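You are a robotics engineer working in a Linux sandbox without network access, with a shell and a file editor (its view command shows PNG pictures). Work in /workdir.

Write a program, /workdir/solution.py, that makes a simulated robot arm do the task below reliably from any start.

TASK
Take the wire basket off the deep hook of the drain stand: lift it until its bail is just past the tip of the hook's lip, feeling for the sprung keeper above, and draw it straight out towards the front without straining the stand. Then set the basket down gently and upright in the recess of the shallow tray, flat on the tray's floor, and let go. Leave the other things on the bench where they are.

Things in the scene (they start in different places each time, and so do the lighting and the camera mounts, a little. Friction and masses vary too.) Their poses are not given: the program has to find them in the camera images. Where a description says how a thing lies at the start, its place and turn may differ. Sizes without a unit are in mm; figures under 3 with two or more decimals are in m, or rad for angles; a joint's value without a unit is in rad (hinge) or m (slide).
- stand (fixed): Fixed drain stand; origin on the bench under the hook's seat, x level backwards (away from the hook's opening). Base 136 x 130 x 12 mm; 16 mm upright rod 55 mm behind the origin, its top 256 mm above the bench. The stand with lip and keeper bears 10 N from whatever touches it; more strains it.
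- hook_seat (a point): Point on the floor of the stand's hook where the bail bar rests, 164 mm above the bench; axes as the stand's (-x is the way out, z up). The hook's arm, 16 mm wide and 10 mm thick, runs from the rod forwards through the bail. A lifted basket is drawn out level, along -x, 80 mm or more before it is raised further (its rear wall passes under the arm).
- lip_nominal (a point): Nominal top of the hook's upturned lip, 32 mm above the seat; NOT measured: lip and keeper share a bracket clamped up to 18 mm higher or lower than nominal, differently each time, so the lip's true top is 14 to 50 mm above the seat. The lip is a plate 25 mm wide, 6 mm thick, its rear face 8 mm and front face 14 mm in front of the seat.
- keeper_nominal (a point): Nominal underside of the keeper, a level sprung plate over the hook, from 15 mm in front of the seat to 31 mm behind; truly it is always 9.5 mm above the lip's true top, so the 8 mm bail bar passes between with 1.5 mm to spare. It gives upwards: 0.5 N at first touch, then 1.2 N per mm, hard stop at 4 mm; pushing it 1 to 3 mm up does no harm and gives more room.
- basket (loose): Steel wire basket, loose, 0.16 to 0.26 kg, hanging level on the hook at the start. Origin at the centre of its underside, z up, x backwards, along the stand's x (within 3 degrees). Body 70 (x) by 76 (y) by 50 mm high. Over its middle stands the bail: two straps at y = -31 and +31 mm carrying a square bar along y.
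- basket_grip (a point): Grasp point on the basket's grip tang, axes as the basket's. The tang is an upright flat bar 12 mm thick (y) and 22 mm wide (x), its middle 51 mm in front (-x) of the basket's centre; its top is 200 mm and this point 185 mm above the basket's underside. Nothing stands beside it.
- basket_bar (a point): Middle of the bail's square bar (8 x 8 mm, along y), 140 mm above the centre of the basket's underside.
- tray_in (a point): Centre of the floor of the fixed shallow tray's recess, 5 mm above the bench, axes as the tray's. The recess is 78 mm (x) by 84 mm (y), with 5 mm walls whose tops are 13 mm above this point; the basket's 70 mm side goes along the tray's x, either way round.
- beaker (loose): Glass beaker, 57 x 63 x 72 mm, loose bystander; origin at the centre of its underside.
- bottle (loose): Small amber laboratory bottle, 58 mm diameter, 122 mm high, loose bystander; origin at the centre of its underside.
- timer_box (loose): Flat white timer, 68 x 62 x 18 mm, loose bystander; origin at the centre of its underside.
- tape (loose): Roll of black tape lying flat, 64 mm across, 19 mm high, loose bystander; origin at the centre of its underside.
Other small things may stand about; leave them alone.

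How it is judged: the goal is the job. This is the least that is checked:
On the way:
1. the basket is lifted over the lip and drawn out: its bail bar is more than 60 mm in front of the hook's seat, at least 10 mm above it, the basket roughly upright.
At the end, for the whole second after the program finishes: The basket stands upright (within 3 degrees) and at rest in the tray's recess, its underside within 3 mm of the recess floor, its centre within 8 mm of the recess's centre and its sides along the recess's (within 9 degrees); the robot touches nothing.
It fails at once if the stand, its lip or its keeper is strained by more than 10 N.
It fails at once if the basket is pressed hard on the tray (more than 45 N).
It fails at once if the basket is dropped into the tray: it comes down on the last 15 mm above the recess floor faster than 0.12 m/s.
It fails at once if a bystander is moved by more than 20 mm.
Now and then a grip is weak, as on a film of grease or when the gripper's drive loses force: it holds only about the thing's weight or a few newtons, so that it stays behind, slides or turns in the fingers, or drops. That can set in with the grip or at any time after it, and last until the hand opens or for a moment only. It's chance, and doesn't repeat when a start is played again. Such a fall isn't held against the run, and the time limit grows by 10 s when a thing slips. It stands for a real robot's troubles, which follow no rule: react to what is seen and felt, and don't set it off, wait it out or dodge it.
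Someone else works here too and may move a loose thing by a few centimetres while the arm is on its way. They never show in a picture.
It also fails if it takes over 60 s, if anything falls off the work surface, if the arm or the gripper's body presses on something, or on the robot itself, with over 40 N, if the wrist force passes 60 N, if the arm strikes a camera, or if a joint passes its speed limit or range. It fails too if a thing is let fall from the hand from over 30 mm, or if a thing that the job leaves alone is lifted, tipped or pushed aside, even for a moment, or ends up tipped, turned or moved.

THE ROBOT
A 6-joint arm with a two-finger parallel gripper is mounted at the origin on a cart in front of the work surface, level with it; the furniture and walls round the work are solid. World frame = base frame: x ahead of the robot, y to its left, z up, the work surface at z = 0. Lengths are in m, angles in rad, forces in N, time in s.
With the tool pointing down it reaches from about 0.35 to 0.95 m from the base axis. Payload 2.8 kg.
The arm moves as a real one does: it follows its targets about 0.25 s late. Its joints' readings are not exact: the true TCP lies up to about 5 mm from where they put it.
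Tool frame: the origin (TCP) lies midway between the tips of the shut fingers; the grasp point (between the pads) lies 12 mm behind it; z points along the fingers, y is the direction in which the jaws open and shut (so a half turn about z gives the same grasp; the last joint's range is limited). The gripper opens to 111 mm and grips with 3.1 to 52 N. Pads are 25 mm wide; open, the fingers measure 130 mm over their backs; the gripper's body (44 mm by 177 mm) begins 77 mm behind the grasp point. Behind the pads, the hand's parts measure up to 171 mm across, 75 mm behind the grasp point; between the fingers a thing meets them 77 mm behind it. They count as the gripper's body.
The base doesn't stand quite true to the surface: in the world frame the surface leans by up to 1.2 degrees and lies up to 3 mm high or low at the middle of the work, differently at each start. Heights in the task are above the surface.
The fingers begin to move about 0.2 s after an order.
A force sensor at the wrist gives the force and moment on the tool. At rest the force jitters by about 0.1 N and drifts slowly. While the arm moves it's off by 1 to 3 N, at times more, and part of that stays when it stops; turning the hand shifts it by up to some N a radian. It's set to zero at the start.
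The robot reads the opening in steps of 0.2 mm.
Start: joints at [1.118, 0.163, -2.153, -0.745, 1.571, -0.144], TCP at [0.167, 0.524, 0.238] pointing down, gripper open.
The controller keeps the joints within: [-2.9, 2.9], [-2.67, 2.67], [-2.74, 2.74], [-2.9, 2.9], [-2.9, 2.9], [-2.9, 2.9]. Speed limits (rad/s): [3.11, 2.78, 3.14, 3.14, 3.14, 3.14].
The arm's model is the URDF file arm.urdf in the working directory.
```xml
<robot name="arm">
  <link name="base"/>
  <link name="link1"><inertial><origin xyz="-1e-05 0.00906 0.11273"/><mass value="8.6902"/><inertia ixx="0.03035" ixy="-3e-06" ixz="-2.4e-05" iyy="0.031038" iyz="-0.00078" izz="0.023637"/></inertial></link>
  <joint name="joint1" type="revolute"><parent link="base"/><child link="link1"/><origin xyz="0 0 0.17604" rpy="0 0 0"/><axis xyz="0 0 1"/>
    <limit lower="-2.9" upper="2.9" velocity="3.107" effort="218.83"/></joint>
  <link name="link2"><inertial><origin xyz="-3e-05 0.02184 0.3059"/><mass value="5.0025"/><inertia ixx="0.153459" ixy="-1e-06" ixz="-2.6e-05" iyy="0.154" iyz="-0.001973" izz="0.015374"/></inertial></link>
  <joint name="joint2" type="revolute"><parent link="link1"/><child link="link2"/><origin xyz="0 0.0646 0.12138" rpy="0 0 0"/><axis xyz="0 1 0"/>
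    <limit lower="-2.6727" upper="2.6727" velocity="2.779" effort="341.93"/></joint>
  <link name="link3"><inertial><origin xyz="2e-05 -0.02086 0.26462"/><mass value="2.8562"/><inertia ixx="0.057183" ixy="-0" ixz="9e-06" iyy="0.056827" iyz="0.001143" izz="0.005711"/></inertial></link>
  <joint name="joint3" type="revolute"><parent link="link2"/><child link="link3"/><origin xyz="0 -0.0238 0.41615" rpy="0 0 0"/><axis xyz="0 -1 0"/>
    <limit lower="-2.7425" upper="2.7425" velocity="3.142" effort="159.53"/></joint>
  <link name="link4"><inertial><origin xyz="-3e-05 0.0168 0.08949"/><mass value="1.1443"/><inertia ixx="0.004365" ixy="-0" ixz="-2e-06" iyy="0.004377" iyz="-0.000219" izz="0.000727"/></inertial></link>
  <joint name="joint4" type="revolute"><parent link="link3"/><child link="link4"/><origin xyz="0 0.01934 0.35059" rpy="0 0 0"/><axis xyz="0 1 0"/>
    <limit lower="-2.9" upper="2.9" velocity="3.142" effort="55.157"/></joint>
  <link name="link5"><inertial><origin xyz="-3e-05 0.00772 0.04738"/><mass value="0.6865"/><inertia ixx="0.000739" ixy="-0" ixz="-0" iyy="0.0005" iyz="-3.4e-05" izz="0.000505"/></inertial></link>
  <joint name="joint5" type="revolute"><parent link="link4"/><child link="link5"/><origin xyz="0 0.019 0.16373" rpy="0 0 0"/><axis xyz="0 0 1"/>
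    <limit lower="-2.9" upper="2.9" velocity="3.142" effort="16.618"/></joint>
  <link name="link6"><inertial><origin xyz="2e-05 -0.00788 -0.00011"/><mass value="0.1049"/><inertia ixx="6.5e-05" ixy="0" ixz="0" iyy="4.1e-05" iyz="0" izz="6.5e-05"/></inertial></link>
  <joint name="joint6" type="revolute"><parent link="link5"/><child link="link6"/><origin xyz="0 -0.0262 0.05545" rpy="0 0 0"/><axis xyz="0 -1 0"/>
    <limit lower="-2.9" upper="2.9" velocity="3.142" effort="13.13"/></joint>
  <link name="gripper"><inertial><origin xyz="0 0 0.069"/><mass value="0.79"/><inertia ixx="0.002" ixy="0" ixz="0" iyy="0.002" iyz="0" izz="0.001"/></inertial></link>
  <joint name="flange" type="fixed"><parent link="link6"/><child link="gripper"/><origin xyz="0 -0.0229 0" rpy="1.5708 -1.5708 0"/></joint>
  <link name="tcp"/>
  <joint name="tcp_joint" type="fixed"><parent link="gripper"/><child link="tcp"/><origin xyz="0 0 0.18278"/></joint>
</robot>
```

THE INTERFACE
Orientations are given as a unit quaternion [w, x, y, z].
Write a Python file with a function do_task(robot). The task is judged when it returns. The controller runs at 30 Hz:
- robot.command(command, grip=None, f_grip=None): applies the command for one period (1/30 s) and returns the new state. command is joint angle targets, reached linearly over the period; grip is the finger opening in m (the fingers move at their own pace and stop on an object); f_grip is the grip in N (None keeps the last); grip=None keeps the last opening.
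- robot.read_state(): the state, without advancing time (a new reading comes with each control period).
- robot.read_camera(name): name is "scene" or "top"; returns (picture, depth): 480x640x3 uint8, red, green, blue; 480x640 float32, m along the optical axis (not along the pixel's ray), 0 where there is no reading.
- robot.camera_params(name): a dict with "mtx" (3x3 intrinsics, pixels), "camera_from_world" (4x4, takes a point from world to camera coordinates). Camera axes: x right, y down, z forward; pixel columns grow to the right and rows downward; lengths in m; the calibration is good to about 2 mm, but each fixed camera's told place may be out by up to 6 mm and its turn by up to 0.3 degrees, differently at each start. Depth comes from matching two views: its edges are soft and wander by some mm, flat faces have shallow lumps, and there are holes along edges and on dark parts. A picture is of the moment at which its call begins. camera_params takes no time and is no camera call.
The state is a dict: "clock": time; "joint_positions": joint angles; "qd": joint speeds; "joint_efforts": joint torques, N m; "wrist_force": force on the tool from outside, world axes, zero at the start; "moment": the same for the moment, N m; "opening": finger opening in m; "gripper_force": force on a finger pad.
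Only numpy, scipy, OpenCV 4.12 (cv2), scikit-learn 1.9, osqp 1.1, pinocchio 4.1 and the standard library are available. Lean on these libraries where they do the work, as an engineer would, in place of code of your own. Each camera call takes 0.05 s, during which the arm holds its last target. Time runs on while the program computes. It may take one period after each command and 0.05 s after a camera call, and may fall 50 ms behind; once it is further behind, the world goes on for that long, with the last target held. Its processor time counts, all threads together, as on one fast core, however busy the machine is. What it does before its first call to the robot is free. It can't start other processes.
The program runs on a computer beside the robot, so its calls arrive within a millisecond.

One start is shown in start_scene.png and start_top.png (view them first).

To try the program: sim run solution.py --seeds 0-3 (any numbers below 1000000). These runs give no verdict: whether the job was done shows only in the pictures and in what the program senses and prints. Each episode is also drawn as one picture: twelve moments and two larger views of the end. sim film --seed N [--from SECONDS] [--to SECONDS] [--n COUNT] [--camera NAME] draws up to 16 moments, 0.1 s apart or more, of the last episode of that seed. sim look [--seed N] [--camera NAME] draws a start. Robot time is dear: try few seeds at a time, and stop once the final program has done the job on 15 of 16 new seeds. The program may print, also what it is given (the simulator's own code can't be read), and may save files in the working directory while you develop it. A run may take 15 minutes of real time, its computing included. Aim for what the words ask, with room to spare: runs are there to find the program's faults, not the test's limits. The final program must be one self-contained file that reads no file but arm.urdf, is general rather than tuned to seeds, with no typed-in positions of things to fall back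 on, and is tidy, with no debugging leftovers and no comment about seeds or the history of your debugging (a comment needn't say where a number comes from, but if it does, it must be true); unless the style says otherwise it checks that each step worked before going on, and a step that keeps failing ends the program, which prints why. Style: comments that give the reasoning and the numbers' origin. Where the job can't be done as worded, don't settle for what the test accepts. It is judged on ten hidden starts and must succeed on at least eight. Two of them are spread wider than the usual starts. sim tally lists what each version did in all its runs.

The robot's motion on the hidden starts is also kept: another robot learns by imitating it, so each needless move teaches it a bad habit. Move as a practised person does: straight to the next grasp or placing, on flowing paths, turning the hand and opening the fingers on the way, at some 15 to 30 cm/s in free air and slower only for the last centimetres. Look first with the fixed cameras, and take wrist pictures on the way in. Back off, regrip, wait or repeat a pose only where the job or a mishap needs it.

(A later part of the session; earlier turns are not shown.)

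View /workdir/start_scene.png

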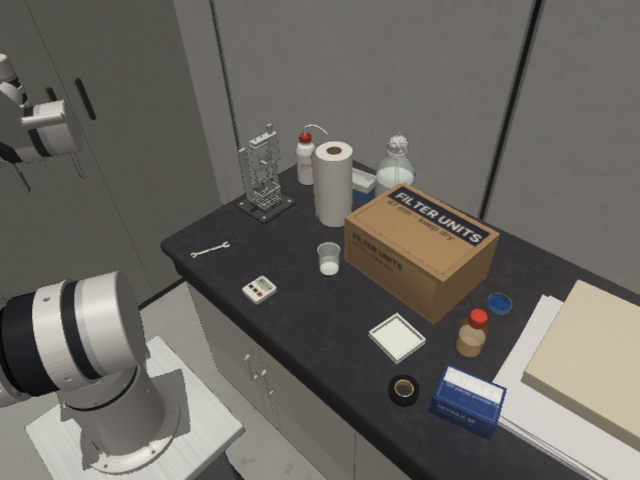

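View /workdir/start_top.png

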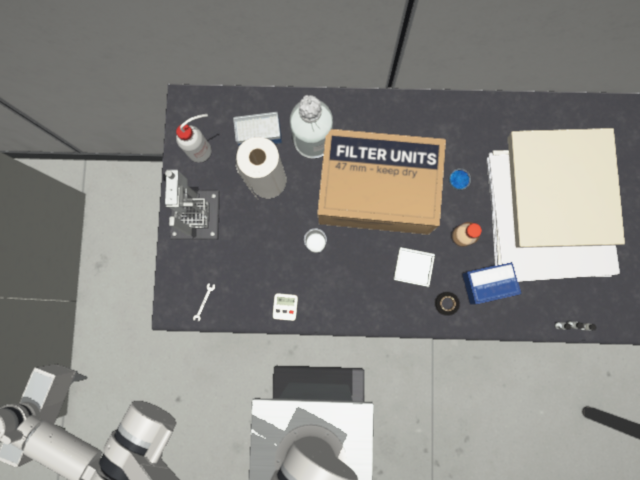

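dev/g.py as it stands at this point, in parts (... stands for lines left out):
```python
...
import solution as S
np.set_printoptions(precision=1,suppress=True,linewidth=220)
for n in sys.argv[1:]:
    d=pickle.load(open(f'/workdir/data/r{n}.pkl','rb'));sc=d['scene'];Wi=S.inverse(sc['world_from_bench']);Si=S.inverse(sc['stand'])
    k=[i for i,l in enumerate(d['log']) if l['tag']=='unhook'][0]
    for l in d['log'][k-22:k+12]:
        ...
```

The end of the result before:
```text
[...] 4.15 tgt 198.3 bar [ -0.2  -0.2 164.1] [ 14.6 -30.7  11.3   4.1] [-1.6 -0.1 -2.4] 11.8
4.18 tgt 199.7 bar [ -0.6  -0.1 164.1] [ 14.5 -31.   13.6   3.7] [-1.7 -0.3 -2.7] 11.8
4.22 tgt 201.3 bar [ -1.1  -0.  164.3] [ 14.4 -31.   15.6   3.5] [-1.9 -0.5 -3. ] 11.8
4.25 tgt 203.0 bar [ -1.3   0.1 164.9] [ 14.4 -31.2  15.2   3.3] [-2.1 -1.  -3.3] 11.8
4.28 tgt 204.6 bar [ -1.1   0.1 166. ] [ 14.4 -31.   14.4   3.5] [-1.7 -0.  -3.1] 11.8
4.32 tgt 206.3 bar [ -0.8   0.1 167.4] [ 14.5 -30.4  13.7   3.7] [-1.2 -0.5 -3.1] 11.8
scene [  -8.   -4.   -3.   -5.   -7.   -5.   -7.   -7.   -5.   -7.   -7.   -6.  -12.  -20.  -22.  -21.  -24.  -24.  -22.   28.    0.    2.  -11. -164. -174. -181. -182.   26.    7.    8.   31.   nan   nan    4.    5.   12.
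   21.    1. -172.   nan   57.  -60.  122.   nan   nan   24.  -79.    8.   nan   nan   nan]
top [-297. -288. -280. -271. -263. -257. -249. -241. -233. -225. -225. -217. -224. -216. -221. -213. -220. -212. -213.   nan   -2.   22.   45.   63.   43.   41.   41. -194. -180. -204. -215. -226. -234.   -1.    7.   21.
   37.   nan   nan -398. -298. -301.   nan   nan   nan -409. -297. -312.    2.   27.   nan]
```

```bash
cd /workdir; python - <<'E'
s=open('dev/p1.py').read()
a=s.index('def basket_skeleton');b=s.index('class Scene:')
s=s[:a]+'''def basket_skeleton():
    """Centre lines of the basket's parts, with the mean and spread of the depth read behind them.

    Measured: the tang reads true, on its near face; thin parts blur into the background.
    """
    tang = lattice([-51], [0], range(50, 195, 8))
    thin = np.vstack([lattice([0], range(-28, 29, 8), [140]), lattice([0], [-31, 31], range(60, 131, 14)),
                      np.c_[outline(34, 37, 3), np.full(12, 48)]])
    counts = [len(tang), len(thin)]
    return np.vstack([tang, thin]) * MM, np.repeat([-6, 10], counts) * MM, np.repeat([12, 28], counts) * MM


SKELETON, SKELETON_BEHIND, SKELETON_BLUR = basket_skeleton()
# The basket's outermost points: body's corners, bar's ends, tang's foot and top.
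HULL = np.vstack([lattice([-35, 35], [-38, 38], [0, 50]), lattice([-4, 4], [-33, 33], [144]),
                  lattice([-62, -40], [-6, 6], [40, 200])]) * MM


def depth_support(views, poses):
    """For each of a stack of basket poses, how well the depth bears it out (at most 1)."""
    points, support = apply(poses, SKELETON), 0.0
    for view in views:
        pixels, z = view.project(points)
        seen = view.depth_at(pixels)
        off = (seen - z - SKELETON_BEHIND) / SKELETON_BLUR
        # A hole or something in front says little; seeing right through a part speaks against it.
        vote = np.where((seen == 0) | (off < -4), 0.2, np.exp(-off ** 2) - 0.5 * (off > 2))
        support += vote.mean(1) / len(views)
    return support


def pose_stack(rotation_vectors, shifts, about=np.zeros(3)):
    """Poses that turn about a common point and then shift."""
    T = np.tile(np.eye(4), (len(shifts), 1, 1))
    T[:, :3, :3] = Rotation.from_rotvec(rotation_vectors).as_matrix()
    T[:, :3, 3] = shifts + about - T[:, :3, :3] @ about
    return T


def resting_poses(middle):
    """Ways for a fallen basket to rest on the bench near a point: upright, propped or lying."""
    # Pitch and roll at which the hull has a face on the bench.
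    faces = np.array([(0, 0), (-34, 0), (108, 0), (0, 93), (0, -93), (-50, 90), (-50, -90)]) * DEG
    turned = np.array([pose(yaw=yaw) @ pose(pitch=pitch, roll=roll)
                       for pitch, roll in faces for yaw in np.arange(0, 360, 12) * DEG])
    turned[:, :2, 3] = middle[:2] - apply(turned, SKELETON).mean(1)[:, :2]
    turned[:, 2, 3] = 4 * MM - apply(turned, HULL)[..., 2].min(1)
    shifts = lattice(np.arange(-48, 49, 12), np.arange(-48, 49, 12), [0]) * MM
    return (pose_stack(0 * shifts, shifts)[:, None] @ turned).reshape(-1, 4, 4)


def search_basket(views, poses, tries=6):
    """The free basket's pose and score, from many rough candidates.

    The best few unlike ones climb the depth's support by random steps; the colour edges finish.
    """
    random = np.random.default_rng(0)
    support, points, fits = depth_support(views, poses), apply(poses, SKELETON[::6]), []
    for _ in range(tries):
        k = support.argmax()
        support[np.linalg.norm(points - points[k], axis=2).max(1) < 25 * MM] = -np.inf
        T = poses[k]
        for size in (8, 6, 4, 3, 2):
            steps = random.normal(size=(2, 300, 3)) * size
            trials = T @ pose_stack(steps[0] * DEG, steps[1] * MM, SKELETON.mean(0))
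            T = trials[depth_support(views, trials).argmax()]
        for _ in range(2):
            T, found = fit_edges(views, BASKET, T, spreads(6, 6, 6, 4, 4, 6))
        fits.append((T, found + depth_support(views, T[None])[0]))
    return max(fits, key=lambda fit: fit[1])


'''+s[b:]
a=s.index('    def update_obstacles')
s=s[:a]+'''    def new_points(self, views):
        """Points that stand well above what was there before."""
        points = np.vstack([self.low_points(view) for view in views])
        before = self.heights.grown(8 * MM)[self.heights.cells(points)]
        return points[points[:, 2] > before + 15 * MM]

    def update_obstacles(self, views, basket):
        """Add what has moved since the first look; old places stay marked, as the arm hides some."""
        points = self.new_points(views)
        off = np.abs(apply(inverse(basket), points) - np.array([-12, 0, 100]) * MM)
        self.heights.add(points[(off > np.array([80, 70, 140]) * MM).any(1)])

    def forget_basket(self):
        """Clear the hanging basket from the obstacles, leaving the stand's base plate and bracket."""
        cells = HeightMap.CORNER + HeightMap.CELL * np.indices(HeightMap.SIZE).reshape(2, -1).T
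        x, y, _ = apply(inverse(self.stand), np.c_[cells, np.zeros(len(cells))]).T / MM
        basket = (x > -76) & (x < 48) & (np.abs(y) < 54) & ((x < -22) | (np.abs(y) > 22))
        z = self.heights.z.reshape(-1)
        z[basket] = np.minimum(z[basket], 12 * MM)

    def find_basket(self, views, last_pose):
        """Look for the basket where it was last known, on the hook, and in whatever is new near there."""
        steps = lattice(range(-4, 33, 6), range(-12, 13, 6), [HANGING_Z / MM]) * MM
        poses = [last_pose[None], self.stand @ pose_stack(0 * steps, steps)]
        points = self.new_points(views)
        points = points[np.linalg.norm(points[:, :2] - last_pose[:2, 3], axis=1) < 0.3]
        if len(points) > 20:
            for cluster in clusters(points)[:3]:
                poses.append(resting_poses(cluster.mean(0)))
        return search_basket(views, np.concatenate(poses))
'''
s=s.replace('''        self.heights = HeightMap(apply(scene_from_top, points))
''','''        self.heights = HeightMap(apply(scene_from_top, points))
        self.forget_basket()
''')
s=s.replace('''def search_basket(''','''def clusters(points):
    """Groups of points that hang together in plan, largest first."""
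    labels = DBSCAN(eps=20 * MM, min_samples=6).fit_predict(points[:, :2])
    return sorted((points[labels == k] for k in range(labels.max() + 1)), key=len, reverse=True)


def search_basket(''')
s=s.replace('from scipy.spatial.transform import Rotation\n','from scipy.spatial.transform import Rotation\nfrom sklearn.cluster import DBSCAN\n')
s=s.replace('BRACKET_OVER_KEEPER = 13','BRACKET_OVER_KEEPER = 15')
s=s.replace("TANG_X, TANG_TOP = -51 * MM, 200 * MM\n","TANG_X, TANG_TOP = -51 * MM, 200 * MM\nBAR, BAR_HALF = np.array([0, 0, 140 * MM]), 4 * MM\n")
s=s.replace('''def wrapped(''','''def levelled(T):
    """T turned upright about its origin by the shortest way."""
    axis = np.cross(T[:3, 2], UP)
    level = T.copy()
    level[:3, :3] = pin.exp3(axis / (np.linalg.norm(axis) + 1e-12) * tilt_of(T)) @ T[:3, :3]
    return level


def turn_between(A, B):
    """The rotation vector, in A's axes, that turns pose A to pose B."""
    return pin.log3(A[:3, :3].T @ B[:3, :3])


def wrapped(''')
open('dev/p1.py','w').write(s)

s=open('dev/p2.py').read()
s=s[:s.index('# --------------------------------------------------------------------- job')]
a=s.index('    def sight(');b=s.index('    def joints_for')
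s=s[:a]+'''    def sight(self, view, steer=True):
        """Measure the hand in a picture just taken; with steer, later targets allow for the error."""
        by_joints = self.joint_pose()
        seen = fit_hand(view, shifted(by_joints, self.error))
        error = self.error if seen is None else (seen - by_joints)[:3, 3]
        if steer:
            self.error = error
        return shifted(by_joints, error)

'''+s[b:]
s=s.replace('''facing=None, turn_span=(0.0, 0.9)):''','''facing=None, turned=None):''')
s=s.replace('''The hand turns to the rotation of
        the pose `facing` over the share turn_span of the way.''','''The hand turns to the rotation of
        the pose `facing`; turned is the share of that turn done at each point.''')
s=s.replace('''pin.log3(start.T @ facing[:3, :3])
        turned = ease((s / s[-1] - turn_span[0]) / (turn_span[1] - turn_span[0]))''','''turn_between(self.target, facing)
        if turned is None:
            turned = turn_share(s / s[-1])''')
s=s.replace('''class Arm:''','''def turn_share(way):
    """How much of a move's turn is done at a share of its way: it is over before the final descent."""
    return ease((way - 0.04) / 0.81)


class Arm:''')
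s=s.replace('''    def follow(self''','''    def swing(self, poses, speed):
        """A course through hand poses that turn evenly about one axis."""
        return self.course(np.array([T[:3, 3] for T in poses]), speed, facing=poses[-1],
                           turned=np.linspace(0, 1, len(poses)))

    def follow(self''')
s=s.replace('''    def step(self, T=None''','''    def wrist_points(self, T):
        """Points along the forearm and wrist with the hand at T, or None if T is out of reach."""
        q = self.joints_for(T)
        if q is None:
            return None
        forward(q)
        joints = apply(self.bench_from_world, np.array([DATA.oMi[k].translation for k in (3, 4, 5, 6)]))
        return np.linspace(joints[:-1], joints[1:], 6).reshape(-1, 3)

    def step(self, T=None''')
s+='''# --------------------------------------------------------------------- job

# The fingertips go 36 mm down the tang, so that the whole of the pads bears the basket's moment.
GRASP = pose([TANG_X, 0, TANG_TOP - 36 * MM])
PADS = 14 * MM                     # the middle of the contact, above the TCP
JAW_ROOM = 38 * MM                 # opening beyond the tang's thickness: twice the worst error before sighting
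GRIP_FORCE = 50.0
ABOVE_TANG = 52 * MM               # from the grasp to 16 mm over the tang's top
KEEPER_RATE = 1.2 / MM
KEEPER_PRESS = 1.9                 # N: 1.2 mm up, midway between the lip (-1.5) and the hard stop (+4)
FEEL_SPEED = 6 * MM                # the lag then carries the bar on by only 1.4 mm
DRAW_LENGTH = 90 * MM              # 80 are needed for the rear wall to pass the hook
HOVER_Z = 45 * MM                  # the basket's underside when it is measured over the tray
LEAST_MOMENT = 0.045               # N m: two thirds of what the lightest basket puts on a firm grip
ATTEMPTS = 5

# What must clear the bench's things: the basket's floor and hull, and the gripper's body and fingers.
BASKET_SWEEP = np.vstack([lattice(np.linspace(-35, 35, 4), np.linspace(-38, 38, 4), [0]) * MM, HULL])
BODY_SWEEP = lattice([-22, 22], np.linspace(-88, 88, 7), [89, 183]) * MM
FINGER_SWEEP = lattice([-12, 12], [-38, 38], [0, 45]) * MM

# How the basket can move in the jaws (in the hand's frame): pitch about the pads, slide, shift.
SLIPS = lattice(range(-36, 37, 3), range(-8, 9, 4), range(-36, 7, 6))
SLIPS = pose_stack(np.outer(SLIPS[:, 0] * DEG, [0, 1, 0]), np.insert(SLIPS[:, 1:] * MM, 1, 0, axis=1), PADS * UP)


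def grasp_choices():
    """(Hand's pose on the basket, thickness between the jaws, handicap), the plain grasp first.

    The slanted ones, also across the tang's width, serve a basket that has toppled.
    """
    choices = [(GRASP @ pose(yaw=yaw), 12 * MM, 0.0) for yaw in (0, np.pi)]
    for quarter, slant in itertools.product(range(4), np.array([-65, -50, -35, 35, 50, 65]) * DEG):
        hand = pose([TANG_X, 0, TANG_TOP - 20 * MM], quarter * np.pi / 2, slant) @ pose(-PADS * UP)
        choices.append((hand, (12, 22)[quarter % 2] * MM, 0.3 + abs(slant)))
    return choices


class Job:
    def __init__(self, robot):
        self.scene = Scene(robot)
        self.arm = Arm(robot, self.scene.world_from_bench)
        self.basket = self.scene.basket     # its pose while it is not held
        self.in_hand = None                 # its pose in the hand's frame while it is
        self.thickness = 12 * MM            # of the tang, between the jaws
        self.empty = np.zeros(6)            # wrist reading just before the fingers closed
        self.last_check = -np.inf           # when the camera last checked the grip

    def run(self):
        for _ in range(ATTEMPTS):
            try:
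                hooked = self.on_hook(self.basket)
                self.grasp(hooked)
                if hooked:
                    self.unhook()
                else:
                    self.pick_up()
                self.deliver(hooked)
            except Mishap as mishap:
                self.report(mishap)
                self.make_safe()
            self.release()
            self.locate_basket()
            if self.in_tray(self.basket):
                return
        raise Failure(f"the basket is not in the tray after {ATTEMPTS} attempts")

    def report(self, what):
        print(f"{self.arm.state['clock']:.1f} s: {what}")

    # -- where the basket is

    def bar_on_stand(self, basket):
        """The middle of the bail's bar in the stand's frame."""
        return apply(inverse(self.scene.stand) @ basket, BAR)

    def on_hook(self, basket):
        """Whether the bar is over the hook or its lip, whose front face is 14 mm before the seat."""
        x, y, z = self.bar_on_stand(basket)
        return -14 * MM - BAR_HALF < x < 45 * MM and abs(y) < 30 * MM and z > SEAT_Z - BAR_HALF

    def in_tray(self, basket):
        """Flat in the recess; on a wall it would stand 13 mm higher or lean by 10 degrees."""
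        local = inverse(self.scene.tray) @ basket
        return (np.linalg.norm(local[:2, 3]) < 8 * MM and abs(local[2, 3] - TRAY_FLOOR) < 4 * MM
                and tilt_of(local) < 3 * DEG and abs(wrapped(yaw_of(local), np.pi)) < 9 * DEG)

    def locate_basket(self):
        """Find the basket after letting go; if the arm hides it, draw the hand back and look again."""
        arm, scene = self.arm, self.scene
        views = scene.look()
        basket, found = fit_edges(views, BASKET, self.basket, spreads(4, 4, 4, 2, 2, 3))
        score = found + depth_support(views, basket[None])[0]
        if score < 0.7 or not self.in_tray(basket):
            basket, score = scene.find_basket(views, self.basket)
        if score < 0.65:
            hand = arm.target[:3, 3]
            aside = np.r_[-np.sign(hand[1]) * 0.15 * np.cross(UP, hand)[:2] / np.linalg.norm(hand[:2]), 0]
            arm.follow(arm.course(bezier([hand, hand + 0.1 * UP, hand + 0.1 * UP + aside])))
            arm.hold(LAG)
            basket, score = scene.find_basket(scene.look(), self.basket)
        local = inverse(scene.tray) @ basket; print("   DBG located", round(float(score), 2), (local[:3, 3] / MM).round(1), (pin.rpy.matrixToRpy(local[:3, :3]) / DEG).round(1))
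        if score < 0.55:
            raise Failure("the basket cannot be found")
        self.basket = basket

    # -- the basket in the hand

    def held(self):
        return self.arm.hand() @ self.in_hand

    def gripping(self):
        return abs(self.arm.state["opening"] - self.thickness) < 4 * MM

    def grip_moment(self, count, ago=0):
        """The moment about the jaws' axis with which a firmly held basket hangs (positive)."""
        axis = self.arm.target[:3, 1]
        sense = np.sign(np.cross((self.arm.target @ self.in_hand - self.arm.target)[:3, 3], -UP) @ axis)
        return sense * (self.arm.wrench(count, ago) - self.empty)[3:] @ axis

    def measure_in_hand(self, views, steer):
        """The basket's pose in the hand, from pictures that show both."""
        hand = self.arm.sight(views[0], steer)
        expected = hand @ self.in_hand
        candidates = hand @ SLIPS @ self.in_hand
        support = depth_support(views[:1], candidates)
        # The jaws fix all but sliding and pitching in their plane; the small spreads
        # in y and roll cover the error of the hand's own measurement.
        basket, found = fit_edges(views, HELD_BASKET, expected, spreads(3, 1.5, 3, 0.3, 1, 0.5))
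        own = depth_support(views[:1], basket[None])[0]
        if support.max() > own + 0.08 or found < 0.3:
            for start in candidates[np.argsort(-support)[:5]]:
                other, other_found = fit_edges(views, HELD_BASKET, start, spreads(5, 2, 5, 0.5, 3, 0.5))
                other_own = depth_support(views[:1], other[None])[0]
                if other_found + other_own > found + own + 0.03:
                    basket, found, own = other, other_found, other_own
        print("   DBG inhand", round(self.arm.state["clock"], 1), np.round([found, own, support.max()], 2), ((inverse(expected) @ basket)[:3, 3] / MM).round(1), (turn_between(expected, basket) / DEG).round(1), 'err', (self.arm.error / MM).round(1))
        return inverse(hand) @ basket

    def has_slipped(self):
        """Ask the scene camera whether the basket has moved in the jaws (over 9 mm anywhere)."""
        self.last_check = self.arm.state["clock"]
        seen = self.measure_in_hand(self.scene.look(["scene"]), steer=False)
        return np.linalg.norm(apply(seen, HULL) - apply(self.in_hand, HULL), axis=1).max() > 9 * MM

    def grip_lost(self):
        """A watch for moves with the basket.  A weak grip cannot hold the basket's moment,
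        but the sensor's errors in motion are as large, so the camera confirms a suspicion."""
        if not self.gripping():
            return True
        now, before = self.grip_moment(4), self.grip_moment(10, ago=6)
        suspect = now < 0.6 * LEAST_MOMENT or now < min(0.4 * before, before - LEAST_MOMENT)
        return suspect and self.arm.state["clock"] > self.last_check + 0.5 and self.has_slipped()

    # -- grasping

    def clearance(self, hand):
        """How far hand and wrist stay over the bench's things; -inf out of reach."""
        wrist, heights = self.arm.wrist_points(hand), self.scene.heights
        if wrist is None:
            return -np.inf
        # The wrist's links are about 50 mm in radius (measured).
        parts = [(apply(hand, np.vstack([BODY_SWEEP, FINGER_SWEEP])), 6 * MM), (wrist - 50 * MM * UP, 50 * MM)]
        return min((points[:, 2] - heights.grown(margin)[heights.cells(points)]).min() for points, margin in parts)

    def turn_to(self, hand):
        return np.linalg.norm(turn_between(self.arm.target, hand))

    def over_tray(self, in_hand, z):
        """The hand's pose for an upright basket over the recess, whichever way round is nearer."""
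        options = [self.scene.tray @ pose(z * UP, yaw) @ inverse(in_hand) for yaw in (0, np.pi)]
        options = [T for T in options if self.arm.joints_for(T) is not None]
        if not options:
            raise Failure("the tray is out of the arm's reach")
        return min(options, key=lambda T: self.turn_to(T) + 100 * max(0, 15 * MM - self.clearance(T)))

    def choose_grasp(self, hooked):
        """The hand's pose, the basket's pose once gripped, and the thickness between the jaws."""
        basket, choices = self.basket, grasp_choices()
        if hooked:    # the jaws will square the basket to the stand, as the way out needs
            basket = pose(apply(basket, GRASP[:3, 3]), yaw_of(self.scene.stand)) @ inverse(GRASP)
            choices = choices[:2]
        options = [(basket @ on_basket, thickness, handicap) for on_basket, thickness, handicap in choices]
        options.sort(key=lambda o: o[2] + 1.2 * tilt_of(o[0]) + 0.15 * self.turn_to(o[0]))
        for hand, thickness, _ in options:
            upright = shifted(levelled(basket), 60 * MM * UP) @ inverse(basket) @ hand
            if (self.arm.joints_for(hand) is not None if hooked else
                    tilt_of(hand) < 60 * DEG and min(self.clearance(hand), self.clearance(upright)) > 3 * MM):
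                return hand, basket, thickness
        raise Failure("the basket's tang cannot be reached")

    def grasp(self, hooked):
        arm = self.arm
        goal, basket, self.thickness = self.choose_grasp(hooked)
        axis, opening = goal[:3, 2], self.thickness + JAW_ROOM
        start, above = arm.target[:3, 3], goal[:3, 3] + ABOVE_TANG * axis
        distance = np.linalg.norm(above - start)
        if distance > 12 * MM or self.turn_to(goal) > 10 * DEG:
            # An arc that comes down along the tang, from the side away from the stand's bracket.
            crest = above + min(0.2 * distance, 35 * MM) * axis
            front = crest - hooked * min(0.2 * distance, 50 * MM) * basket[:3, 0]
            front[2] = max(front[2], start[2])
            rising = start + (front - start) * [0.2, 0.2, 1.0]
            arm.follow(arm.course(bezier([start, rising, front, crest, above]), end_speed=0.06, facing=goal),
                       grip=opening)
        arm.follow(arm.course(line(arm.target[:3, 3], above - 12 * MM * axis), 0.06, end_speed=0.06, facing=goal),
                   grip=opening)

        # The hand, a quarter second behind its target, is now some 15 mm short of the tang.
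        views = self.scene.look(["scene"])
        arm.sight(views[0])
        shifts = lattice(range(-40, 41, 5), range(-40, 41, 5), [0]) * MM
        elsewhere = depth_support(views, pose_stack(0 * shifts, shifts) @ self.basket).max()
        print("   DBG hand err", (arm.error / MM).round(1), "support", depth_support(views, self.basket[None]).round(2), elsewhere.round(2))
        if elsewhere > depth_support(views, self.basket[None])[0] + 0.25:
            raise Mishap("the basket has been moved")
        before = arm.force(8)
        if arm.follow(arm.straight(goal[:3, 3] - arm.target[:3, 3], 0.08),
                      until=lambda: (arm.force(2) - before) @ axis > 4):
            raise Mishap("the fingers met something on the way down")

        # While the hand arrives and the fingers close in, see whether a bystander has been moved.
        arm.hold(0.1, grip=self.thickness + 14 * MM, f_grip=GRIP_FORCE)
        self.scene.update_obstacles(self.scene.look(), self.basket)
        self.close_fingers()
        self.in_hand = inverse(goal) @ basket
        self.in_hand[[0, 2], 3] = (inverse(arm.hand()) @ basket)[[0, 2], 3]

    def close_fingers(self):
        """Close gently while the hand begins to rise.

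        The joints' reversal, which takes about 0.5 s (measured), is then over
        before the basket is gripped and cannot press it on the hook.
        """
        arm = self.arm
        arm.take_up_friction(UP)
        arm.brake()
        for tick in range(45):
            gap = 14 * MM - 2 * MM * max(0, tick - 6)
            if arm.state["opening"] > self.thickness + 10 * MM:
                self.empty = arm.wrench(6)
            arm.step(shifted(arm.target, FEEL_SPEED * PERIOD * UP),
                     grip=self.thickness + gap if gap > -6 * MM else 0.0)
            if gap <= -6 * MM and arm.state["gripper_force"] > 1 and self.gripping():
                return
        raise Mishap("the fingers did not close on the tang")

    # -- off the hook

    def bar_top(self):
        return apply(self.held(), BAR)[2] + BAR_HALF

    def unhook(self):
        arm, out = self.arm, -self.scene.stand[:3, 0]

        # Briskly to 4 mm under where the keeper was seen, easing 2 mm back from the lip.
        rise = max(self.scene.keeper_z - 4 * MM - self.bar_top() - (arm.target - arm.hand())[2, 3], 2 * MM)
        points = line(arm.target[:3, 3], arm.target[:3, 3] + rise * UP - 2 * MM * out)
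        s = arc_lengths(points)
        limit = np.minimum(0.05, np.minimum(0.015 + 5 * s, 0.01 + 4 * (s[-1] - s)))
        # 6.5 N is the heaviest basket and a keeper near its stop.
        if arm.follow(arm.course(points, limit, end_speed=FEEL_SPEED),
                      until=lambda: arm.force(2)[2] - self.empty[2] < -6.5):
            raise Mishap("the basket caught on the stand")

        hanging = self.feel_for_keeper()
        arm.take_up_friction(out)
        arm.hold(0.1)
        if self.has_slipped():
            raise Mishap("the basket has slipped in the fingers")
        arm.hold(0.07)
        pressed = hanging[2] - arm.force(3)[2]
        print("   DBG pressed", round(pressed, 2))

        # Straight out, trimming the height to the keeper's force; slowly until the
        # bar is past lip and keeper, 21 mm on.
        start = arm.target[:3, 3]
        points = line(start, start + DRAW_LENGTH * out)
        s = arc_lengths(points)
        points[:, 2] += np.clip((KEEPER_PRESS - pressed) / KEEPER_RATE, -1.5 * MM, MM) * ease(s / (4 * MM))
        limit = np.interp(s, [0, 4 * MM, 22 * MM, 50 * MM], [0.01, 0.025, 0.03, 0.12])

        def trouble():
            load = arm.force(2) - hanging
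            in_gap = (arm.hand()[:3, 3] - start) @ out < 22 * MM
            return load @ out < (-3 if in_gap else -5) or load[2] < -6 or self.grip_lost()

        if arm.follow(arm.course(points, limit, end_speed=0.12), until=trouble):
            raise Mishap("the basket did not come out freely")

    def feel_for_keeper(self):
        """Creep up until the keeper pushes back; returns the wrist force of the free-hanging basket.

        The sensor's offset wanders in motion, so each reading is compared with those just before.
        """
        arm = self.arm
        for tick in itertools.count():
            arm.step(shifted(arm.target, FEEL_SPEED * PERIOD * UP))
            hanging = arm.force(6, ago=7)
            pressed = hanging[2] - arm.force(2)[2]
            # The bar cannot meet the keeper far below where that was seen.
            if pressed > 1.1 and self.bar_top() > self.scene.keeper_z - 4 * MM or pressed > 2.5:
                print("   DBG keeper seen-felt", round((self.scene.keeper_z - self.bar_top() + (pressed - 0.5) / KEEPER_RATE) / MM, 1), "tick", tick, "weight", (hanging - self.empty[:3]).round(1), "M", self.grip_moment(12).round(3))
                more = (KEEPER_PRESS - pressed) / KEEPER_RATE
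                arm.step(shifted(arm.target, ((arm.hand() - arm.target)[2, 3] + more) * UP))
                arm.hold(0.1)
                return hanging
            if self.grip_lost():
                raise Mishap("the basket has slipped in the fingers")
            if self.bar_top() > self.scene.keeper_z + 7 * MM:
                raise Mishap("the keeper was not felt")

    # -- off the bench, after a fall

    def pick_up(self):
        """Lift the basket off whatever it stands or lies on, and turn it upright."""
        arm, stand = self.arm, self.scene.stand
        x, y, _ = (inverse(stand) @ self.basket)[:3, 3]
        under_hook = -DRAW_LENGTH < x < 0 and abs(y) < 60 * MM
        here = arm.target[:3, 3]
        up = here + (12 if under_hook else 25) * MM * UP
        before = arm.force(4)
        points = bezier([here, up, up, up - under_hook * (DRAW_LENGTH + x) * stand[:3, 0]])
        if arm.follow(arm.course(points, 0.06), until=lambda: np.linalg.norm(arm.force(2) - before) > 6):
            raise Mishap("the basket is caught")
        if tilt_of(self.held()) > 6 * DEG:
            # About the middle of its body, which so stays over the spot where it lay.
            basket = arm.target @ self.in_hand
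            turns = np.outer(np.linspace(0, 1, 40), turn_between(basket, levelled(basket)))
            poses = basket @ pose_stack(turns, 0 * turns, 25 * MM * UP)
            lowest = apply(poses, HULL)[..., 2].min(1)
            poses[:, 2, 3] += lowest[0] - lowest + np.linspace(0, 15 * MM, 40)
            arm.follow(arm.swing(poses @ inverse(self.in_hand), 0.2))
        if not self.gripping():
            raise Mishap("the basket has slipped out of the fingers")

    # -- to the tray

    def deliver(self, from_hook):
        """Carry the basket to the tray and set it down; one that has only turned in the jaws is taken on."""
        arm = self.arm
        lead = -25 * MM * self.scene.stand[:3, 0] if from_hook else 30 * MM * UP
        speed = FREE_SPEED
        for _ in range(3):
            goal = self.hover_pose(HOVER_Z)
            points = self.plan_carry(goal, lead)
            bumped = lambda: np.linalg.norm(arm.force(2) - arm.force(8, ago=4)) > 7
            watch = self.grip_lost if speed == FREE_SPEED else lambda: not self.gripping()
            if not arm.follow(arm.course(points, speed, end_speed=0.04, facing=goal),
                              until=lambda: bumped() or watch()):
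                return self.set_in_tray()
            self.report("the basket has slipped or touched something")
            self.stop_and_measure()
            if not self.gripping() or self.height_over_things() < 4 * MM:
                raise Mishap("the basket has come down on the way")
            lead, speed = 20 * MM * UP, 0.15
        raise Mishap("the basket keeps catching on the way")

    def hover_pose(self, z):
        """The hand's pose that puts the basket's lowest edge at height z, where it is to land.

        A basket that has swung in the jaws may be hanging loose, and then would not
        follow a turn of the hand; it keeps its lean until it has landed.
        """
        hand = self.over_tray(self.in_hand, z)
        return hand @ self.in_hand @ self.leaning(1.0) @ inverse(self.in_hand)

    def leaning(self, share):
        """The basket's pose relative to its upright one, with a share of its present lean on its low edge."""
        basket = self.arm.target @ self.in_hand
        lean = tilt_of(basket)
        if lean < 6 * DEG:
            return np.eye(4)
        downhill = np.r_[-basket[2, :2], 0] / np.sin(lean)
        # The low side overhangs the tray's wall, so it lands a little further in.
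        inwards = -0.6 * (TRAY_RIM - TRAY_FLOOR) * np.tan(min(share * lean, 25 * DEG)) * downhill
        turn = share * turn_between(levelled(basket), basket)
        return pose_stack(turn[None], inwards[None], downhill * [35 * MM, 38 * MM, 0])[0]

    def plan_carry(self, goal, lead):
        """The shortest smooth hand path to goal that keeps basket and hand clear of the obstacles.

        lead is the direction, times a length, in which the path must set off.
        """
        arm, heights = self.arm, self.scene.heights
        start, end = arm.target[:3, 3], goal[:3, 3]
        aside = np.cross(UP, end - start)
        way = np.linspace(0, 1, 30)
        turns = pose_stack(np.outer(turn_share(way), turn_between(arm.target, goal)), np.zeros((len(way), 3)))
        carried = apply(turns, np.vstack([apply(self.in_hand, BASKET_SWEEP), BODY_SWEEP])) @ arm.target[:3, :3].T
        # The wider margin is for things that get moved after the last look.
        margins = [(heights.grown(14 * MM), 300), (heights.grown(44 * MM), 25)]

        def route(bow, lift):
            cruise = max(start[2], end[2] + 15 * MM) + lift
            first, last = (np.r_[(p + bow * aside)[:2], cruise] for p in (start + lead, end))
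            return bezier([start, start + lead, (2 * first + last) / 3, (first + 2 * last) / 3,
                           np.r_[end[:2], cruise], end], count=50)

        def cost(points):
            s = arc_lengths(points)
            path = np.stack([np.interp(way * s[-1], s, column) for column in points.T], 1)
            swept = path[:, None] + carried
            cells = heights.cells(swept)
            crowding = sum(weight * (z[cells] + 18 * MM - swept[..., 2]).max(1).clip(0, 20 * MM).mean()
                           for z, weight in margins)
            near_base = (0.36 - np.linalg.norm(path[:, :2], axis=1)).clip(0).mean()
            return s[-1] + crowding + 5 * near_base

        options = lattice(np.arange(-3, 4) * 0.12, [0, 0.02, 0.05, 0.08, 0.12, 0.17, 0.24])
        return min((route(bow, lift) for bow, lift in options), key=cost)

    def set_in_tray(self):
        arm = self.arm
        arm.follow(arm.straight(-6 * MM * UP, 0.04, end_speed=0.03))
        for _ in range(3):
            self.in_hand = self.measure_in_hand(self.scene.look(), steer=True)
            goal = self.hover_pose(TRAY_RIM + 6 * MM)
            here = arm.target[:3, 3]
            over = np.r_[goal[:2, 3], max(here[2] - 8 * MM, goal[2, 3] + 4 * MM)]
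            arm.follow(arm.course(bezier([here, over, goal[:3, 3]]), 0.04, end_speed=0.025, facing=goal))
            if tilt_of(goal @ self.in_hand) > 3 * DEG:
                self.land_leaning()
            if not self.lower_to_contact(TRAY_FLOOR - 8 * MM):
                raise Mishap("the basket was not felt to land")
            z = self.held()[2, 3]
            print("   DBG landed z", round(z / MM, 1), ((inverse(self.scene.tray) @ self.held())[:2, 3] / MM).round(1))
            if z < (TRAY_FLOOR + TRAY_RIM) / 2:
                return
            self.report("the basket landed high; lifting it to look again")
            arm.take_up_friction(UP)
            arm.hold(0.2)
            arm.follow(arm.straight(16 * MM * UP, 0.04))
            arm.hold(LAG)
        raise Mishap("the basket keeps landing on the tray's wall")

    def land_leaning(self):
        """Bring the low edge to the tray's floor and roll the basket flat about it."""
        self.lower_to_contact(TRAY_FLOOR + MM)
        flat = self.arm.target @ self.in_hand @ inverse(self.leaning(1.0))
        poses = [flat @ self.leaning(share) @ inverse(self.in_hand) for share in np.linspace(1, 0, 20)]
        self.arm.follow(self.arm.swing(poses, 0.06))
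        self.arm.hold(LAG)

    def lower_to_contact(self, lowest):
        """Sink until the basket is felt to land (True) or its underside would be at `lowest` (False).

        Over the tray's wall the speed is a fifth of the 0.12 m/s allowed, and less at the floor.
        """
        arm = self.arm
        while self.gripping():
            z = apply(arm.target @ self.in_hand, HULL)[:, 2].min()
            if z < lowest:
                break
            speed = np.interp(z - TRAY_FLOOR, [2 * MM, 6 * MM], [0.012, 0.025])
            arm.step(shifted(arm.target, -speed * PERIOD * UP))
            if arm.force(1)[2] - max(arm.force(6, ago=4)[2], -np.inf) > 2.5:
                arm.brake()
                return True
        return False

    # -- letting go

    def stop_and_measure(self):
        """Stop, let the basket come to rest, and see how it hangs if it is still between the jaws."""
        self.arm.brake()
        self.arm.hold(0.5)
        if self.in_hand is not None and self.gripping():
            self.in_hand = self.measure_in_hand(self.scene.look(), steer=False)

    def height_over_things(self):
        points, heights = apply(self.held(), BASKET_SWEEP), self.scene.heights
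        return (points[:, 2] - heights.z[heights.cells(points)]).min()

    def make_safe(self):
        """After a mishap, bring a basket that is still held to where it can be let go."""
        arm = self.arm
        self.stop_and_measure()
        if self.in_hand is None or not self.gripping():
            return
        if self.on_hook(self.held()):
            # Back over the seat the way it came, then down to it.
            x, _, z = self.bar_on_stand(self.held())
            back = self.scene.stand[:3, 0]
            if x < -3 * MM and z > SEAT_Z + 12 * MM:
                self.guarded_move((2 * MM - x) * back, 0.015)
            drop = self.bar_on_stand(self.held())[2] - BAR_HALF - SEAT_Z
        else:
            drop = self.height_over_things()
        if drop > 4 * MM:
            self.guarded_move(-(drop - 2 * MM) * UP, 0.015 if self.on_hook(self.held()) else 0.025)

    def guarded_move(self, by, speed):
        """A slow straight move that ends at the first 1.5 N against it."""
        arm, direction = self.arm, by / np.linalg.norm(by)
        arm.take_up_friction(direction)
        arm.hold(0.3)
        if arm.follow(arm.straight(by, speed), until=lambda: (arm.force(6, ago=4) - arm.force(2)) @ direction > 1.5):
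            arm.brake()
        arm.hold(LAG)

    def release(self):
        """Open the fingers and draw them off the tang."""
        arm = self.arm
        if self.in_hand is not None:
            self.basket, self.in_hand = self.held(), None
        axis = arm.target[:3, 2]
        arm.step(grip=self.thickness + JAW_ROOM)
        arm.take_up_friction(axis)
        for _ in range(30):
            arm.step()
            if arm.state["opening"] > self.thickness + 12 * MM:
                break
        else:
            raise Failure("the fingers do not open")
        here = arm.target[:3, 3]
        off = here + ABOVE_TANG * axis
        arm.follow(arm.course(bezier([here, off, np.r_[off[:2], max(off[2], TANG_TOP + 25 * MM)]]), 0.15))
        arm.hold(LAG)


def do_task(robot):
    try:
        Job(robot).run()
    except Failure as failure:
        print("Stopped:", failure)
    else:
        print("The basket stands in the tray.")
'''
s=s.replace("max(arm.force(6, ago=4)[2], -np.inf)","arm.force(6, ago=4)[2]")
open('dev/p2.py','w').write(s)
E
cat dev/p1.py dev/p2.py > solution.py
cat > dev/sum.py <<'E'
# forces on the stand and tray as the wrist saw them
import sys,pickle,numpy as np;sys.path.insert(0,'/workdir')
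import solution as S
for n in sys.argv[1:]:
    d=pickle.load(open(f'/workdir/data/r{n}.pkl','rb'));L=d['log'];tag=np.array([l['tag'] for l in L]);F=np.array([l['wrist_force'] for l in L]);t=np.array([l['clock'] for l in L])
    c=np.where(tag=='close_fingers')[0][0];f=np.where(tag=='feel_for_keeper')[0]
    if not len(f):print(n,'no feel');continue
    e=F[c+4:c+12].mean(0);h=F[f[0]+2:f[0]+8].mean(0);end=np.where((tag=='deliver')|(tag=='stop_and_measure'))[0][0]
    print(n,'close: up push %.1f side %.1f'%((F[c:f[0],2]-e[2]).max(),np.linalg.norm((F[c:f[0]]-e)[:,:2],axis=1).max()),'| keeper+draw: down %.1f side %.1f'%((h[2]-F[f[0]:end,2]).max(),np.linalg.norm((F[f[0]:end-15]-h)[:,:2],axis=1).max()),'| land %.1f'%(F[end:,2].max()-h[2]),'T %.1f'%t[-1],'pics',len(d['pics']))
E
cat > dev/go.sh <<'E'
cd /workdir; sim run ${2:-dev/wrap.py} --seeds $1 > dev/out.txt 2>&1; grep -v -e '^  printed' -e drawn dev/out.txt | sed 's/(forces smoothed.*limit)//'; python dev/sum.py $(grep -o 'log [0-9_]*' dev/out.txt | cut -d' ' -f2); grep drawn dev/out.txt | tail -1
E
bash dev/go.sh 2-5
```

```text
seed 2: ran (14.77 s, 0.49 s of it while the program computed)
  peaks : {'wrist_N': 13.88, 'joint_speed': 0.22}
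       DBG hand err [-1.9  5.2  3.7] support [0.65] 0.65
       DBG keeper seen-felt -1.7 tick 39 weight [-0.4  0.3 -1.6] M 0.09
       DBG inhand 6.6 [0.55 0.63 0.66] [-0.7  0.2  0.6] [ 0.1  0.2 -0.4] err [-1.9  5.2  3.7]
       DBG pressed 2.05
       DBG inhand 9.8 [0.61 0.61 0.64] [-0.2  0.3  0.3] [-0.1  0.3 -0.2] err [-1.9  5.2  3.7]
       DBG inhand 10.1 [0.43 0.6  0.68] [ 1.7  1.1 -0.9] [-0.   0.  -0.3] err [-2.5  5.8  1.8]
       DBG landed z 3.7 [-0.9  0.2]
       DBG located 0.87 [-1.1  0.5  6.1] [  1.   -0.4 180. ]
    The basket stands in the tray.
    log 13906_619
seed 3: ran (14.47 s, 0.13 s of it while the program computed)
  peaks : {'wrist_N': 15.1, 'joint_speed': 0.21}
       DBG hand err [ 1.6  3.  -1.3] support [0.67] 0.67
       DBG keeper seen-felt 2.0 tick 21 weight [-0.3  0.2 -2.5] M 0.118
       DBG inhand 6.5 [0.34 0.47 0.59] [ 1.1 -0.5 -0.8] [ 0.1  0.5 -0. ] err [ 1.6  3.  -1.3]
       DBG pressed 2.21
       DBG inhand 10.1 [0.34 0.54 0.59] [-0.3  0.2 -3.2] [-0.   0.2 -0.3] err [2.5 1.9 1.5]
       DBG landed z 3.5 [-0.9  0.8]
       DBG located 0.84 [-0.3  1.   3.9] [  0.4   0.2 178.6]
    The basket stands in the tray.
    log 13899_620
seed 4: ran (21.32 s, 0.62 s of it while the program computed)
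  peaks : {'wrist_N': 10.55, 'joint_speed': 0.22}
       DBG hand err [-6.  -0.2 -1.9] support [0.61] 0.61
       DBG keeper seen-felt -0.4 tick 32 weight [ 0.  -0.  -1.5] M 0.088
       DBG inhand 6.9 [0.51 0.56 0.61] [-1.  -0.3 -1.2] [-0.   0.1 -0.2] err [-6.  -0.2 -1.9]
       DBG pressed 2.02
       DBG inhand 10.6 [0.36 0.61 0.58] [ -3.6  -0.5 -12.4] [0.2 1.4 0.1] err [-4.8  0.   0. ]
    12.4 s: the basket was not felt to land
       DBG inhand 12.9 [0.44 0.66 0.62] [-1.2  0.5 -6.6] [0.4 1.3 0.3] err [-4.8  0.   0. ]
       DBG located 0.92 [-4.5 -3.7  2.3] [-1.6  2.5 -2.9]
       DBG hand err [-4.8  0.   0.3] support [0.61] 0.71
       DBG inhand 17.4 [0.59 0.74 0.78] [  1.1   0.7 -13. ] [ 0.  -2.4 -0.4] err [-4.8  0.   0.3]
    17.4 s: the basket has slipped or touched something
       DBG inhand 18.0 [0.32 0.79 0.77] [ -0.4   1.2 -17.2] [ 0.2 -2.7 -0.2] err [-4.8  0.   0.3]
    18.0 s: the basket has come down on the way
       DBG inhand 18.6 [0.35 0.77 0.79] [-0.1 -1.1  5. ] [ 0.1  0.7 -0.3] err [-4.8  0.   0.3]
       DBG located 0.91 [-3.  -2.5  8. ] [-0.1 -0.2 -4.4]
    The basket stands in the tray.
    log 13915_621
seed 5: ran (13.52 s, 0.13 s of it while the program computed)
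  peaks : {'wrist_N': 17.88, 'joint_speed': 0.22}
       DBG hand err [ 0.4  0.2 -1.8] support [0.61] 0.66
       DBG keeper seen-felt 1.9 tick 20 weight [-0.1  0.2 -1.4] M 0.063
       DBG inhand 5.8 [0.47 0.62 0.66] [-0.7 -0.3 -1.5] [ 0.1 -0.  -0. ] err [ 0.4  0.2 -1.8]
       DBG pressed 1.93
       DBG inhand 8.9 [0.5  0.59 0.61] [-0.5 -0.3 -0.8] [-0.   0.2 -0.2] err [ 0.4  0.2 -1.8]
       DBG inhand 9.1 [0.43 0.64 0.73] [ 0.5  1.8 -4.3] [-0.1  0.3 -0.4] err [ 1.3 -0.6 -0.3]
       DBG landed z 2.2 [-1.1  0.4]
       DBG located 0.91 [0.6 1.5 5.4] [   0.7    0.3 -179.5]
    The basket stands in the tray.
    log 13901_623
4 run
13906_619 close: up push 1.0 side 2.8 | keeper+draw: down 1.9 side 1.2 | land 16.4 T 13.0 pics 13
13899_620 close: up push 0.3 side 1.0 | keeper+draw: down 2.6 side 1.2 | land 16.8 T 13.1 pics 12
13915_621 close: up push 0.8 side 2.1 | keeper+draw: down 2.6 side 1.3 | land 13.1 T 19.9 pics 24
13901_623 close: up push 0.8 side 2.0 | keeper+draw: down 2.0 side 1.5 | land 19.6 T 12.1 pics 13
seed 5 drawn, picture: /workdir/pics/film_20_5.png
```

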